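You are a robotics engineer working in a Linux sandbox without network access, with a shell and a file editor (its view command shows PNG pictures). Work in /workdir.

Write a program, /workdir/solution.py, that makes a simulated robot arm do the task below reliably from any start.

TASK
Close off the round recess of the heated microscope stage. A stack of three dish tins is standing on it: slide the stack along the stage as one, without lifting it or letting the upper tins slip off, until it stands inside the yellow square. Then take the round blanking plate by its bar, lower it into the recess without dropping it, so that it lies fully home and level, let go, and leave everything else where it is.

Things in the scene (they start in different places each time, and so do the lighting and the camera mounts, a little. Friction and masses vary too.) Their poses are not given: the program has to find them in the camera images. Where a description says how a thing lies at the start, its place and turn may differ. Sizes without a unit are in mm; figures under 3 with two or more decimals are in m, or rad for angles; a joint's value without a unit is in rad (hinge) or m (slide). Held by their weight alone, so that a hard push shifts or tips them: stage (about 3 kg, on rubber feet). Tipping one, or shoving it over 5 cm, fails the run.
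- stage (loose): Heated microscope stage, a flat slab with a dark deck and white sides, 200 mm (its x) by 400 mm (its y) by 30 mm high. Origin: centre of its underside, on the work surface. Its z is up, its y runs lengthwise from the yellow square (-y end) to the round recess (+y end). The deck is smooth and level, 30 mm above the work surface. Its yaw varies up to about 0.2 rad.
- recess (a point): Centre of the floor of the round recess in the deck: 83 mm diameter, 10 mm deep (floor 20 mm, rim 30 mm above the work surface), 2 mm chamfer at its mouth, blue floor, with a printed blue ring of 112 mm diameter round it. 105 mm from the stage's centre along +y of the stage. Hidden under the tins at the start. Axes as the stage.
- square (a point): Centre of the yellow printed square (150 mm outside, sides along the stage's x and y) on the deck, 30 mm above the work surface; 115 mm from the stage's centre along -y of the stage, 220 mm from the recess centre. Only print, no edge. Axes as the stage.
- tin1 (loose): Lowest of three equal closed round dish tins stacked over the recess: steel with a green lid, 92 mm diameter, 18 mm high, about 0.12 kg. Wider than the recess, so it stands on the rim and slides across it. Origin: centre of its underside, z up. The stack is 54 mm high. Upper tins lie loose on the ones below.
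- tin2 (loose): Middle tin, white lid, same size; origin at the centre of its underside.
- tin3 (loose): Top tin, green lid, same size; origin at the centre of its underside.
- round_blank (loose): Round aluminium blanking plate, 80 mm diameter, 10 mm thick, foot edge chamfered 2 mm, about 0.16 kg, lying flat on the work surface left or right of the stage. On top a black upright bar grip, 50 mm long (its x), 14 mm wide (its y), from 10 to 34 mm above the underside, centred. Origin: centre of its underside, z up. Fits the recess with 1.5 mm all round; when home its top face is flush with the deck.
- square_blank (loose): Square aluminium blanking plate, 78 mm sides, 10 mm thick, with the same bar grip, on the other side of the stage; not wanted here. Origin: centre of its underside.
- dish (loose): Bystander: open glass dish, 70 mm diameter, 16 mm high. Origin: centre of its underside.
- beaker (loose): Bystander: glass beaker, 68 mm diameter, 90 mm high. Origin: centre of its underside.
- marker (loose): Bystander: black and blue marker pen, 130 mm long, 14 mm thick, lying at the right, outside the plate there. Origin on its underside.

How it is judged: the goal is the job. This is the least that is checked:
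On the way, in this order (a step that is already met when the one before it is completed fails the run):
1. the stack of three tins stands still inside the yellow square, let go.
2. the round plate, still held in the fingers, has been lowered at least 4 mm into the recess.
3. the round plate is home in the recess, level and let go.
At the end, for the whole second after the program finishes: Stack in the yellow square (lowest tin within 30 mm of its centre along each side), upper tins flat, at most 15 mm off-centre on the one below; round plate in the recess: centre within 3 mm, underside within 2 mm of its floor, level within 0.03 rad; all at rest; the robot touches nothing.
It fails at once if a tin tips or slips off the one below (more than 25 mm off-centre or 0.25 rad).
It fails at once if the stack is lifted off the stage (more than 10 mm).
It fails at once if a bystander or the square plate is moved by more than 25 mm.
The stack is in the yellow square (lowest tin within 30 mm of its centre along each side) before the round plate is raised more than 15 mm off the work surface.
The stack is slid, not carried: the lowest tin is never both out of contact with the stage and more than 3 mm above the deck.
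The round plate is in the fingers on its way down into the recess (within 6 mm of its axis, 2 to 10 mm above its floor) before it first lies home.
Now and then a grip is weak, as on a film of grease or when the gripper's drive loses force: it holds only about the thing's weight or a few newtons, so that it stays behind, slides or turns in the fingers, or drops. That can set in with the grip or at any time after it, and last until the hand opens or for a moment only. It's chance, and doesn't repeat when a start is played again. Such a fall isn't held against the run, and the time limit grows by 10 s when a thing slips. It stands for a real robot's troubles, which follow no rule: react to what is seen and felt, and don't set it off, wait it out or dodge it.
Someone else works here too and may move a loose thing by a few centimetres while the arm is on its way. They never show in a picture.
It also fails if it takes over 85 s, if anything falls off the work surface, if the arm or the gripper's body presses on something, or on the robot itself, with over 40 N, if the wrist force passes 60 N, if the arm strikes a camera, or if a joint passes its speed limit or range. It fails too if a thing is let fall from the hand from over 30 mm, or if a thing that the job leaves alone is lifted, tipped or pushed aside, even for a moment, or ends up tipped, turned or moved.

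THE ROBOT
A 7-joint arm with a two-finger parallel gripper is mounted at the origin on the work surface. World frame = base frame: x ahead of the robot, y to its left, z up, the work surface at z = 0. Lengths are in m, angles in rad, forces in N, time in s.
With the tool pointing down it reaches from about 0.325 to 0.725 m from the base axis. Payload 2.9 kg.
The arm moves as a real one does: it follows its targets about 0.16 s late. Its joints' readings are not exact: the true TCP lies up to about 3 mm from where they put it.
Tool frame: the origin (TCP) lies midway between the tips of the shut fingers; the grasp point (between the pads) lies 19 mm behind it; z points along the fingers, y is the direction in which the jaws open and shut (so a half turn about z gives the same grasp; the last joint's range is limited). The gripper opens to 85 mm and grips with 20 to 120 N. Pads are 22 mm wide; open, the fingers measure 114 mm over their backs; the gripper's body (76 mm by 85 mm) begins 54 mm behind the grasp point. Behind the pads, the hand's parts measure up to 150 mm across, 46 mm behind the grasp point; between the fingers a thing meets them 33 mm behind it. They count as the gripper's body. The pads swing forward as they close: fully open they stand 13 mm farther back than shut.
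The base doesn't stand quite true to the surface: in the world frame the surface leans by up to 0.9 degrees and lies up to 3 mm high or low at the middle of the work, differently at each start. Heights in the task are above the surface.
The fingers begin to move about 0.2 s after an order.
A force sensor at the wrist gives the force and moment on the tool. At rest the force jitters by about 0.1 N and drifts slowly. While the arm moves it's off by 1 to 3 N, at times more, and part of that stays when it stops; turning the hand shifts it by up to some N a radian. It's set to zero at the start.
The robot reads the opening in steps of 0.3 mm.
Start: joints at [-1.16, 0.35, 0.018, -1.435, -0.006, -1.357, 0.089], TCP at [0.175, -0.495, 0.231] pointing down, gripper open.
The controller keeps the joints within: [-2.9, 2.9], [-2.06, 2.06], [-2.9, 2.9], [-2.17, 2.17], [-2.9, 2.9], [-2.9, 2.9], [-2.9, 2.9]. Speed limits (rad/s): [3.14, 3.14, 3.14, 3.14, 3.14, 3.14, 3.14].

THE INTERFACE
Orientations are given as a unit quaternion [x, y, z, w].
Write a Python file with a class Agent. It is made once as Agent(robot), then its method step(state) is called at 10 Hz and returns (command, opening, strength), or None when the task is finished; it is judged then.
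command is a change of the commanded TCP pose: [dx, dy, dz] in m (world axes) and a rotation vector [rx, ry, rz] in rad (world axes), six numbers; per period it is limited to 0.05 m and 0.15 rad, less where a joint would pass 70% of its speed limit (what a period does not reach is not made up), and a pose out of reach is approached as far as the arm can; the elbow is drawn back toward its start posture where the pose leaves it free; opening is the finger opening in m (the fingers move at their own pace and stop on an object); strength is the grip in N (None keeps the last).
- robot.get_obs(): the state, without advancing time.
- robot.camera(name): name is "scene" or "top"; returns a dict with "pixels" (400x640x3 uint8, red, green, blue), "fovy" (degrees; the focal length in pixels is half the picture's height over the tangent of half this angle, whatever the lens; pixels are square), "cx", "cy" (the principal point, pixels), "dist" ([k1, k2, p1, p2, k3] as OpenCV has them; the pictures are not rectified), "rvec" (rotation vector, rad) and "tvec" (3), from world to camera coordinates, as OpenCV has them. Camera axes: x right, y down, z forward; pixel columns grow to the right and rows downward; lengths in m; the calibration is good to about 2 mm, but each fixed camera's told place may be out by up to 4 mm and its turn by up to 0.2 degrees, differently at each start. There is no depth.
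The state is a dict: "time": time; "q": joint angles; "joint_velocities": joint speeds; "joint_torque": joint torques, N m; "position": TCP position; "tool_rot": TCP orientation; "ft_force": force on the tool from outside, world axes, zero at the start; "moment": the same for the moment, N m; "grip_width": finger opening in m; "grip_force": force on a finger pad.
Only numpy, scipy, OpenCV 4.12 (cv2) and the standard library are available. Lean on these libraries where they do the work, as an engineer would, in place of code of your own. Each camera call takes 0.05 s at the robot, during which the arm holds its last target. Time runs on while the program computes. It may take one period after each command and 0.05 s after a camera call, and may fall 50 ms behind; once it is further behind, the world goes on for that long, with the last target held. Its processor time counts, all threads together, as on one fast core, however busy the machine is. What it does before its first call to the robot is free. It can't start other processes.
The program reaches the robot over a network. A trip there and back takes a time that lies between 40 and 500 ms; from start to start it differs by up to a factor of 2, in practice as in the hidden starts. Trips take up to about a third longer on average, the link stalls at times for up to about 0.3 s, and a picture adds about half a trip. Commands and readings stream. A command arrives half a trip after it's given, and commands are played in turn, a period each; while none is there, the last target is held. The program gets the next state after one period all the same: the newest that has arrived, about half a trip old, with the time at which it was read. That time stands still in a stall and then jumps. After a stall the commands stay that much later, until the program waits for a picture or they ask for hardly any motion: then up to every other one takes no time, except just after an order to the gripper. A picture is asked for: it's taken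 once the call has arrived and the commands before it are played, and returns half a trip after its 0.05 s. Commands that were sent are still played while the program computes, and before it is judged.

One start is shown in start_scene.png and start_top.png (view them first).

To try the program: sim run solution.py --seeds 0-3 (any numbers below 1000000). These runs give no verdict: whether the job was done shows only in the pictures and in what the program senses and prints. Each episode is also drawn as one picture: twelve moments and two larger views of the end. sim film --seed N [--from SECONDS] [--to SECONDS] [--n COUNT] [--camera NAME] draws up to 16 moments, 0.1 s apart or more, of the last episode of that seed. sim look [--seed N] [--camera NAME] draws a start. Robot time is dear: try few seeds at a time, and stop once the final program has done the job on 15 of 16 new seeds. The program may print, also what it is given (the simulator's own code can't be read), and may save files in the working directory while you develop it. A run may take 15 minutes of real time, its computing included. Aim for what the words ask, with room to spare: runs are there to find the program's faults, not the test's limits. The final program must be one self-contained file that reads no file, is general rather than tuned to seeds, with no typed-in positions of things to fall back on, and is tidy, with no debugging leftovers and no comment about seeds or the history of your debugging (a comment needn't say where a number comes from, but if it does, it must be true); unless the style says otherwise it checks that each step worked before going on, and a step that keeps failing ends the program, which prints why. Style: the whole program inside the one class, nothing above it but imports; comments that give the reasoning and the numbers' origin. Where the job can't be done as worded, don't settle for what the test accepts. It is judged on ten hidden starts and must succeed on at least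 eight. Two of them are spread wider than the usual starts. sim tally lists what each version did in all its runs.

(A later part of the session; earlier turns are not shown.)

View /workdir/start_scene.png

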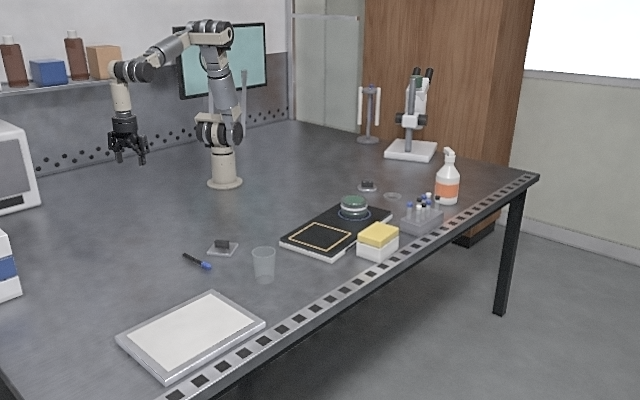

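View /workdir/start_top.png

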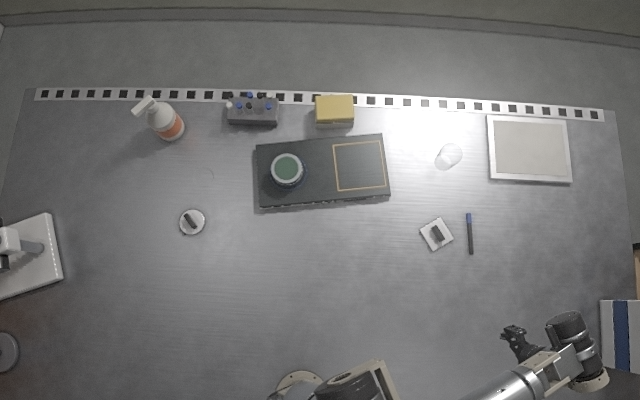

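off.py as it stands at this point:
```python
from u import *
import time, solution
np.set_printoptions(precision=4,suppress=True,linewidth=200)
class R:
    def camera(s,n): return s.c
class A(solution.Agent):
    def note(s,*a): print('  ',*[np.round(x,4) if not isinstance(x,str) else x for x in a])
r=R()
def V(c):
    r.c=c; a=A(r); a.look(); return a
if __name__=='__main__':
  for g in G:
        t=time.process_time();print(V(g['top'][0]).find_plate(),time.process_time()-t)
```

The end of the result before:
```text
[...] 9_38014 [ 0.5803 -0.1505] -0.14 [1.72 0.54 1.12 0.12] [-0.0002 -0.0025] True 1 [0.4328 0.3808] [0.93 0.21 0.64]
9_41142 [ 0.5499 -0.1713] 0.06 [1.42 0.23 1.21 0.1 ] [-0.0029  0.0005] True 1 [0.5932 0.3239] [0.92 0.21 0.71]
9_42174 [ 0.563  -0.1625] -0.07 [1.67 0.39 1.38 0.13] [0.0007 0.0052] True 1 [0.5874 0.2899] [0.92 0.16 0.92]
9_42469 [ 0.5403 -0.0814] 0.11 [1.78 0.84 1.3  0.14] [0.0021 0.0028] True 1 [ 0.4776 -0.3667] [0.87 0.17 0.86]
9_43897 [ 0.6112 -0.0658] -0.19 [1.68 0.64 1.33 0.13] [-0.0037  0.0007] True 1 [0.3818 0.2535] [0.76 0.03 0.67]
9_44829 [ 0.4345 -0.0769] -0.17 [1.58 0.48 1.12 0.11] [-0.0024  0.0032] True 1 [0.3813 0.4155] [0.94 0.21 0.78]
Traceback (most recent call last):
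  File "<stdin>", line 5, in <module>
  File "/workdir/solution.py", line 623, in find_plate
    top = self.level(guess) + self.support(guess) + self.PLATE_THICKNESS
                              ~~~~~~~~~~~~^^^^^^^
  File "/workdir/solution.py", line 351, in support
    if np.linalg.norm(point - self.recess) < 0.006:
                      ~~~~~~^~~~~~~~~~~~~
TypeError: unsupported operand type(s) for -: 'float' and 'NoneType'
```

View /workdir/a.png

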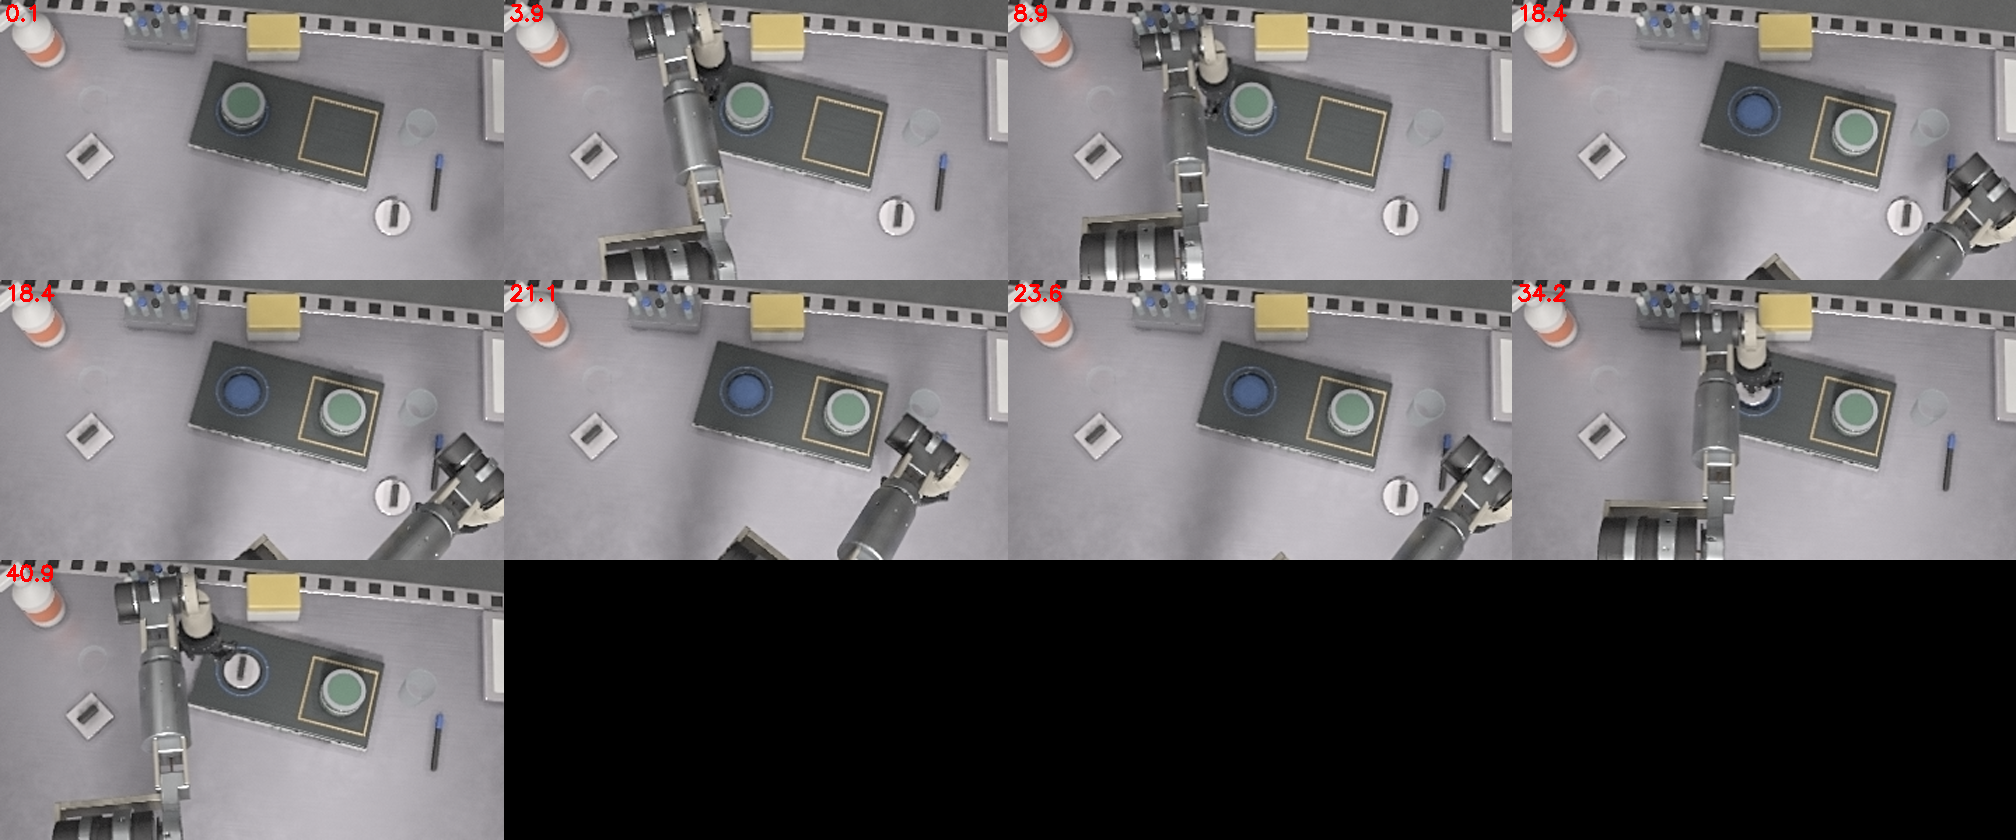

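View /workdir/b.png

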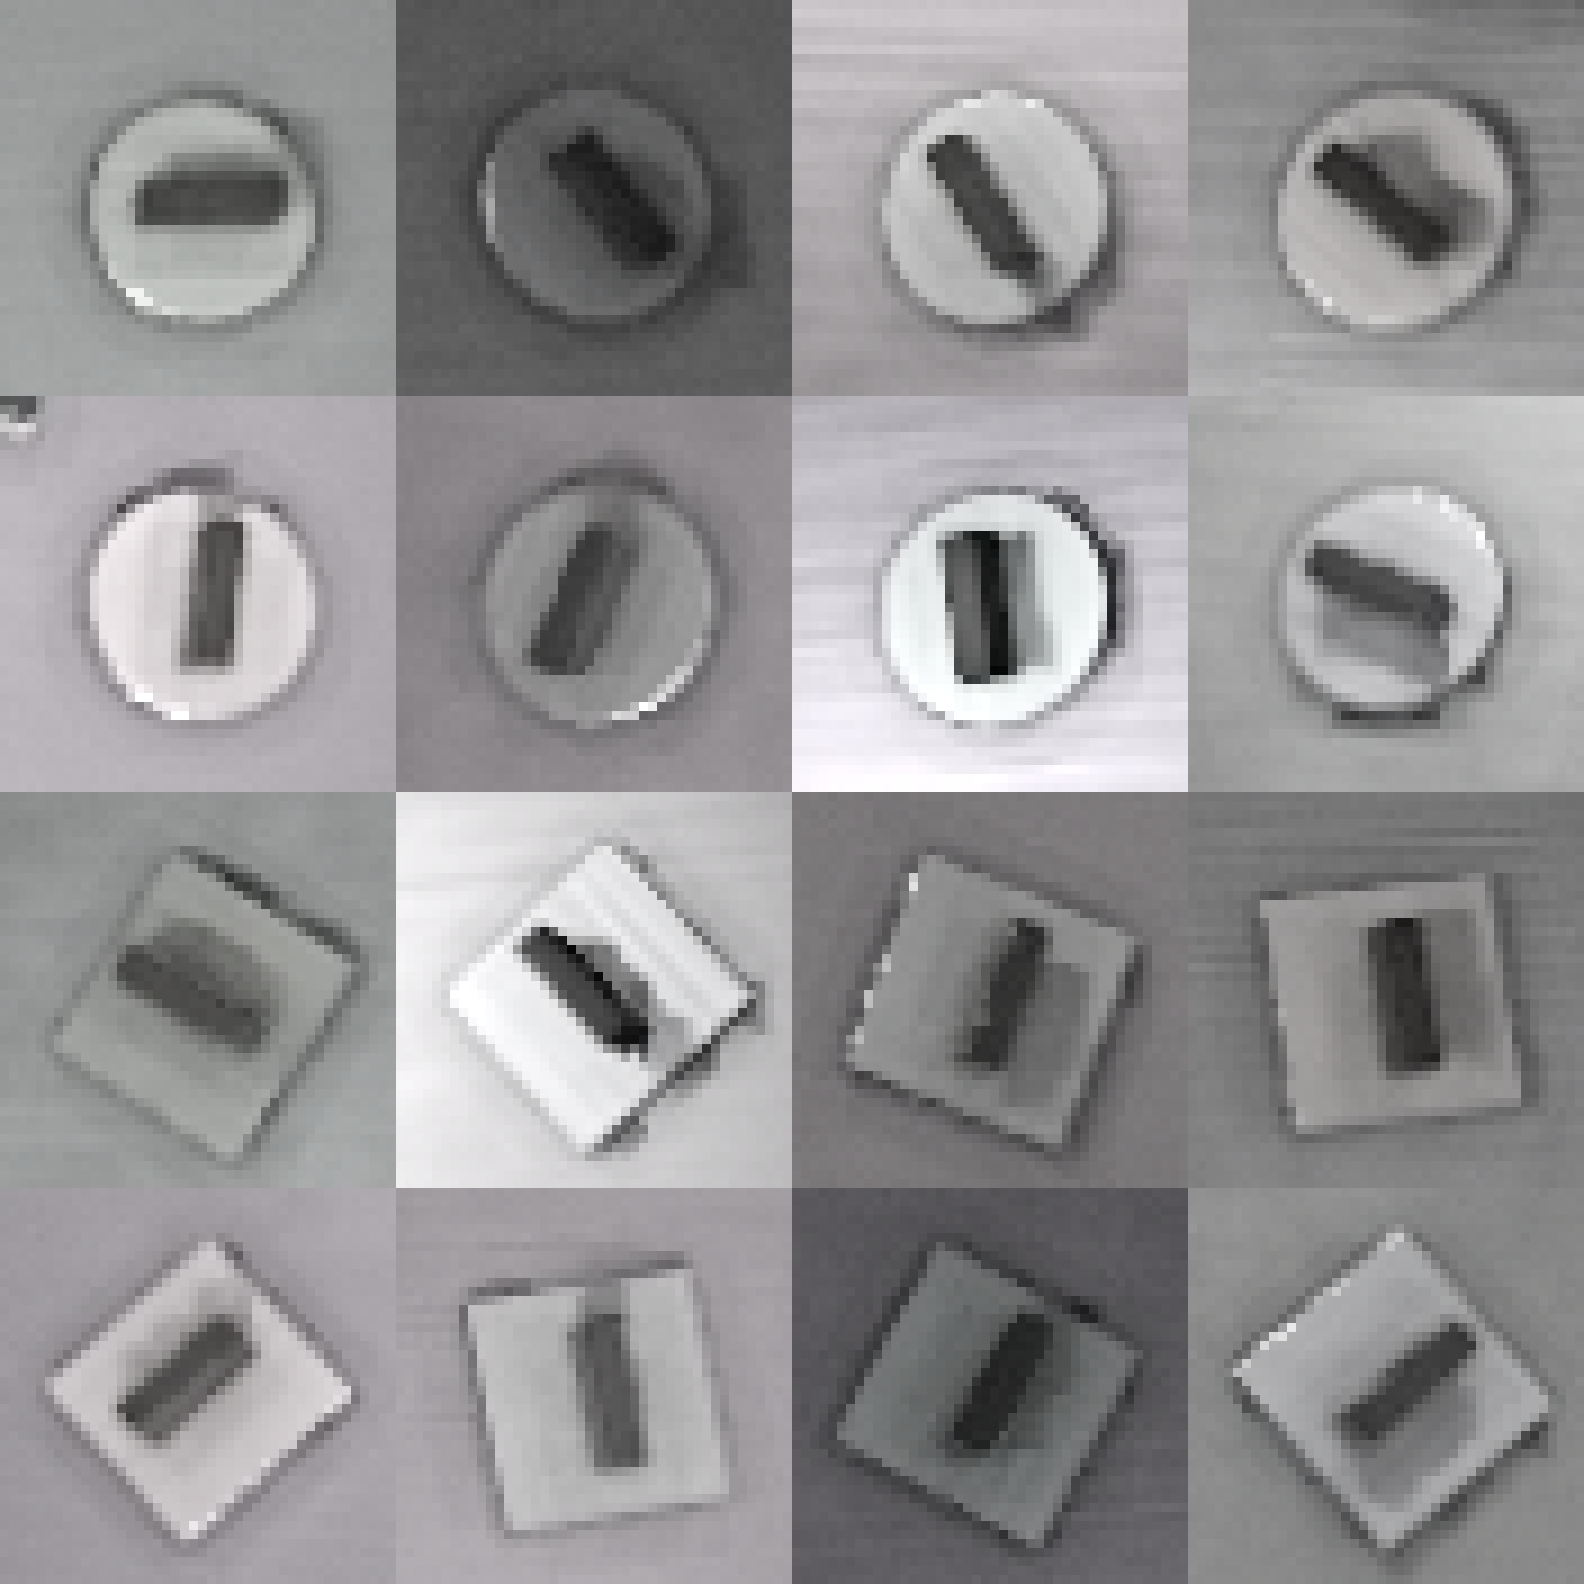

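```bash
cd /workdir; cat > vt.py <<'E'
from off import *
T=[];W=[]
for f,g in zip(sorted(glob.glob('data/g*')),G):
    N=[];A.note=lambda s,*x:N.append(x)
    a=V(g['top'][0]);ok=a.stack is not None and a.find_plate()
    if not ok or N[0][2]<1.3 or len(N)>3 or min(N[-1][3],N[-1][5])<.6 or N[1][3]<.09 or N[1][2]<1:
        print(f[6:13],N[:2] if not ok else (np.array([N[0][2],N[0][5],N[1][2],N[1][3]]).round(2),(a.to_stage(a.stack)-a.RECESS_AT),len(N)-2,np.round(N[-1][3:],2)))
        W.append(cv2.resize(g['top'][0]['pixels'][90:300,130:510],None,fx=1.7,fy=1.7,interpolation=2))
    if ok:T.append([*a.square,*a.recess,*a.plate,np.hypot(*a.plate),*(a.to_stage(a.stack)-a.RECESS_AT)])
print(len(T),np.min(T,0),np.max(T,0))
while len(W)%3:W.append(W[0]*0)
if W:save('a.png',np.vstack([np.hstack(W[i:i+3]) for i in range(0,len(W),3)]))
E
python3 vt.py
```

View /workdir/a.png

```text
06_1528 (array([1.9 , 0.92, 1.32, 0.15]), array([-0.0013, -0.0037]), 5, array([0.63, 0.07, 0.95]))
9_01953 (array([1.03, 0.42, 1.28, 0.13]), array([ 0.0011, -0.0035]), 1, array([0.81, 0.11, 0.75]))
9_29484 (array([1.02, 0.44, 1.33, 0.11]), array([0.0012, 0.0011]), 2, array([0.74, 0.06, 0.8 ]))
9_33544 (array([1.12, 0.3 , 1.36, 0.13]), array([0.0016, 0.0037]), 1, array([0.91, 0.13, 0.81]))
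9_47725 [('no stage', array([ 0.6639, -0.2099, -0.0759]), np.float64(0.8661418652244764))]
9_50226 (array([1.01, 0.24, 1.26, 0.1 ]), array([ 0.0013, -0.0009]), 1, array([0.85, 0.11, 0.82]))
9_64702 (array([1.17, 0.24, 1.41, 0.12]), array([0.0022, 0.0025]), 1, array([0.92, 0.09, 0.9 ]))
9_76083 (array([1.3 , 0.17, 1.1 , 0.08]), array([-0.0001, -0.0005]), 1, array([0.92, 0.08, 0.79]))
9_78483 [('stage', array([ 0.5014, -0.2013,  0.0406]), np.float64(1.5684969810978941), 'ring', array([ 0.0001, -0.0005]), np.float64(0.5332533422295391)), ('  stack', array([0.494 , 0.0192]), np.float64(1.3432458621080245), 0.11325468122959137)]
9_81804 [('no stage', array([ 0.6429, -0.1136, -0.0345]), np.float64(0.7751915577491897))]
9_89810 (array([1.68, 0.53, 1.27, 0.13]), array([-0.0007, -0.0008]), 1, array([0.88, 0.16, 0.55]))
9_95039 [('no stage', array([ 0.632 , -0.2375,  0.0561]), np.float64(0.836917108007025))]
9_96441 (array([1.53, 0.19, 1.24, 0.08]), array([-0.0005,  0.0005]), 1, array([0.87, 0.17, 0.78]))
36 [ 0.4345 -0.231   0.4619 -0.0107  0.3663 -0.456   0.4583 -0.0054 -0.0044] [0.6829 0.0046 0.6796 0.2207 0.6186 0.4427 0.7    0.0028 0.0052]
```

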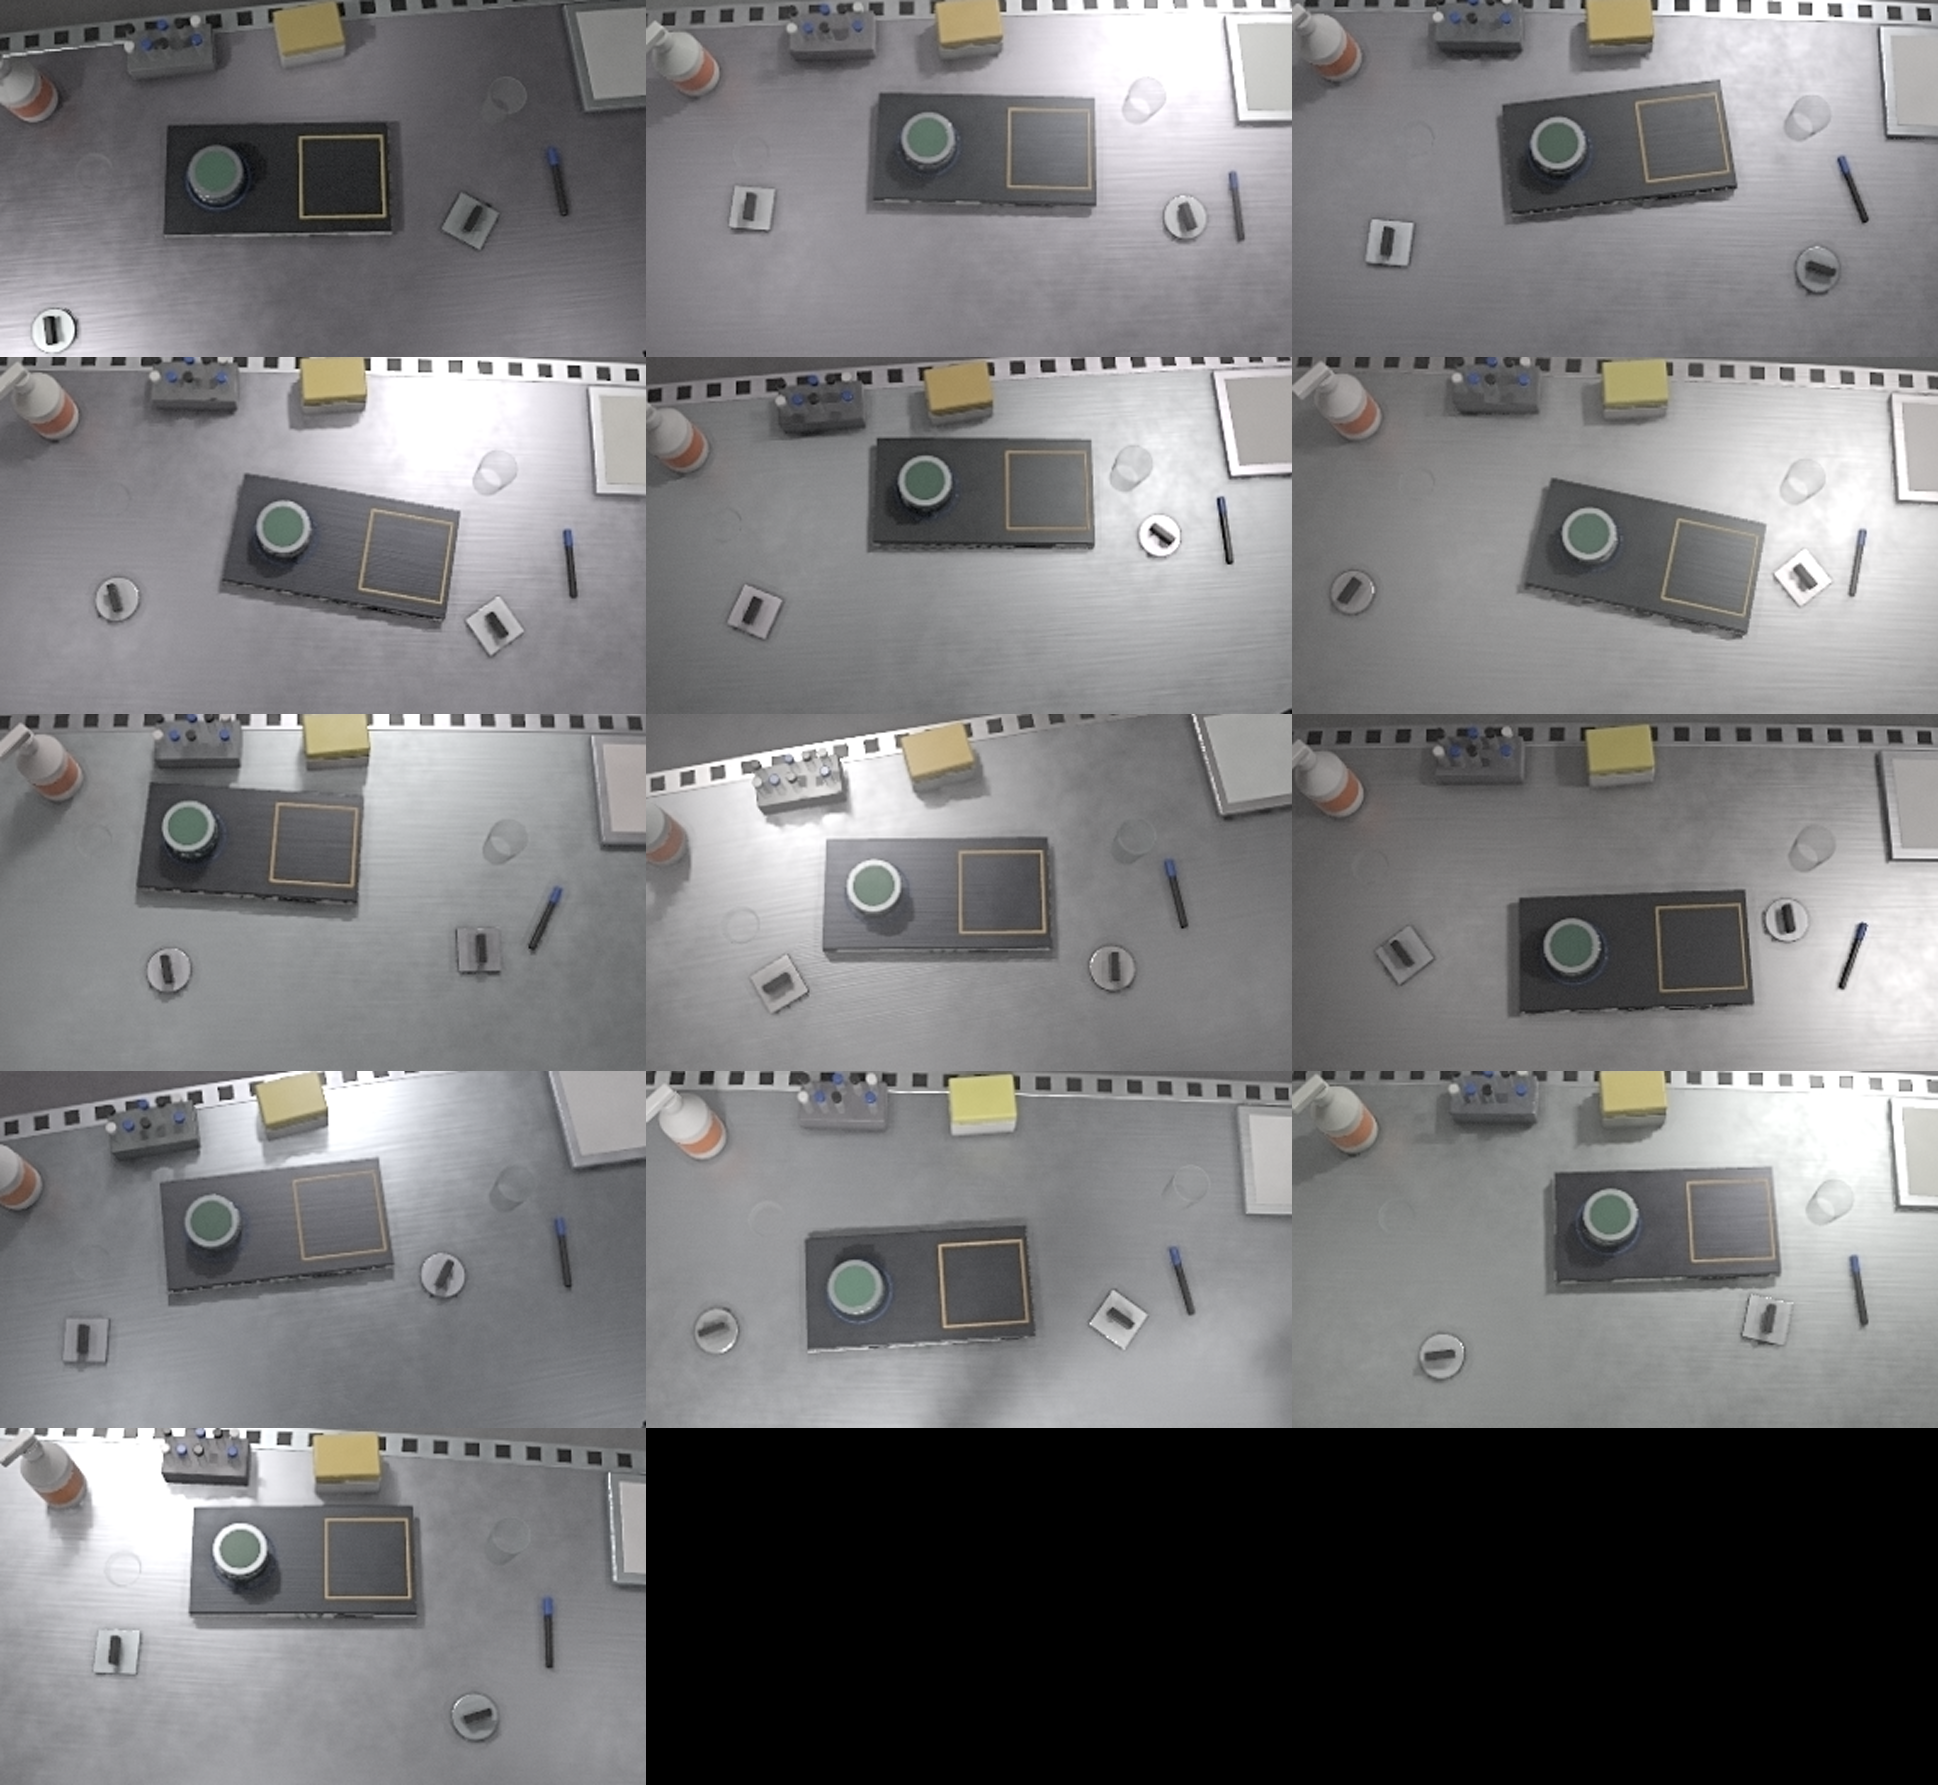

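```bash
cd /workdir; python3 - <<'E'
from off import *
W=[]
for f in ['g06_1528','g9_78483','g9_29484']:
    a=V(pickle.load(open('data/%s.pkl'%f,'rb'))['top'][0]);a.find_plate()
    plan,corner,cell=a.plan_view('light',.02)
    gx, gy = cv2.Sobel(plan, -1, 1, 0), cv2.Sobel(plan, -1, 0, 1)
    st = np.hypot(gx, gy) + 0.15
    dy, dx = np.mgrid[-23:24, -23:24] * cell
    rim = np.exp(-((np.hypot(dx, dy) - .04) / cell) ** 2); rim /= -rim.sum() * .04
    resp = (cv2.filter2D(gx / st, -1, np.float32(rim * dx))+ cv2.filter2D(gy / st, -1, np.float32(rim * dy)))
    dark = cv2.blur(cv2.dilate(cv2.morphologyEx(plan, cv2.MORPH_BLACKHAT, np.ones((17, 17))), np.ones((3, 3))),(5,5))
    W.append(np.hstack([np.exp(plan).T-15,resp.T*400,dark.T/.35*255]).clip(0,255))
save('a.png',np.uint8(np.vstack(W)))
E
```

View /workdir/a.png

```text
   stage [ 0.5849 -0.0914 -0.0898] 1.8994 ring [ 0.0003 -0.0003] 0.9216
     stack [0.6029 0.1241] 1.3174 0.1546
     plate [ 0.4838 -0.3106] 2.4953 0.5657 0.96 0.8138
     plate [0.795 0.467] 2.7984 0.378 0.261 0.1613
     plate [ 0.1561 -0.6971] 0.8469 0.2464 0.2272 0.1086
     plate [ 0.1885 -0.6477] 1.7953 0.2708 0.1778 0.1249
     plate [0.3663 0.4427] 0.1062 0.6298 0.0652 0.9463
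   stage [ 0.5014 -0.2013  0.0406] 1.5685 ring [ 0.0001 -0.0005] 0.5333
     stack [0.494  0.0192] 1.3432 0.1133
     plate [0.4891 0.3196] 0.6922 0.473 0.7345 0.8316
     plate [0.7901 0.4618] 2.0375 0.4231 0.2667 0.055
     plate [ 0.1565 -0.6961] 1.5531 0.249 0.2766 0.331
     plate [ 0.2372 -0.7497] 0.7953 -0.0316 0.0037 0.3326
     plate [ 0.199  -0.6459] 2.9781 0.2878 0.0767 0.1729
     plate [ 0.5602 -0.3108] 3.0234 0.2784 0.2032 0.16
   stage [ 0.6512 -0.1728  0.148 ] 1.0152 ring [0.0005 0.0009] 0.4435
     stack [0.6198 0.046 ] 1.3342 0.1118
     plate [0.4496 0.3439] 3.0719 0.6088 0.97 0.9207
     plate [ 0.4206 -0.4189] 1.2859 0.736 0.0568 0.8021
```

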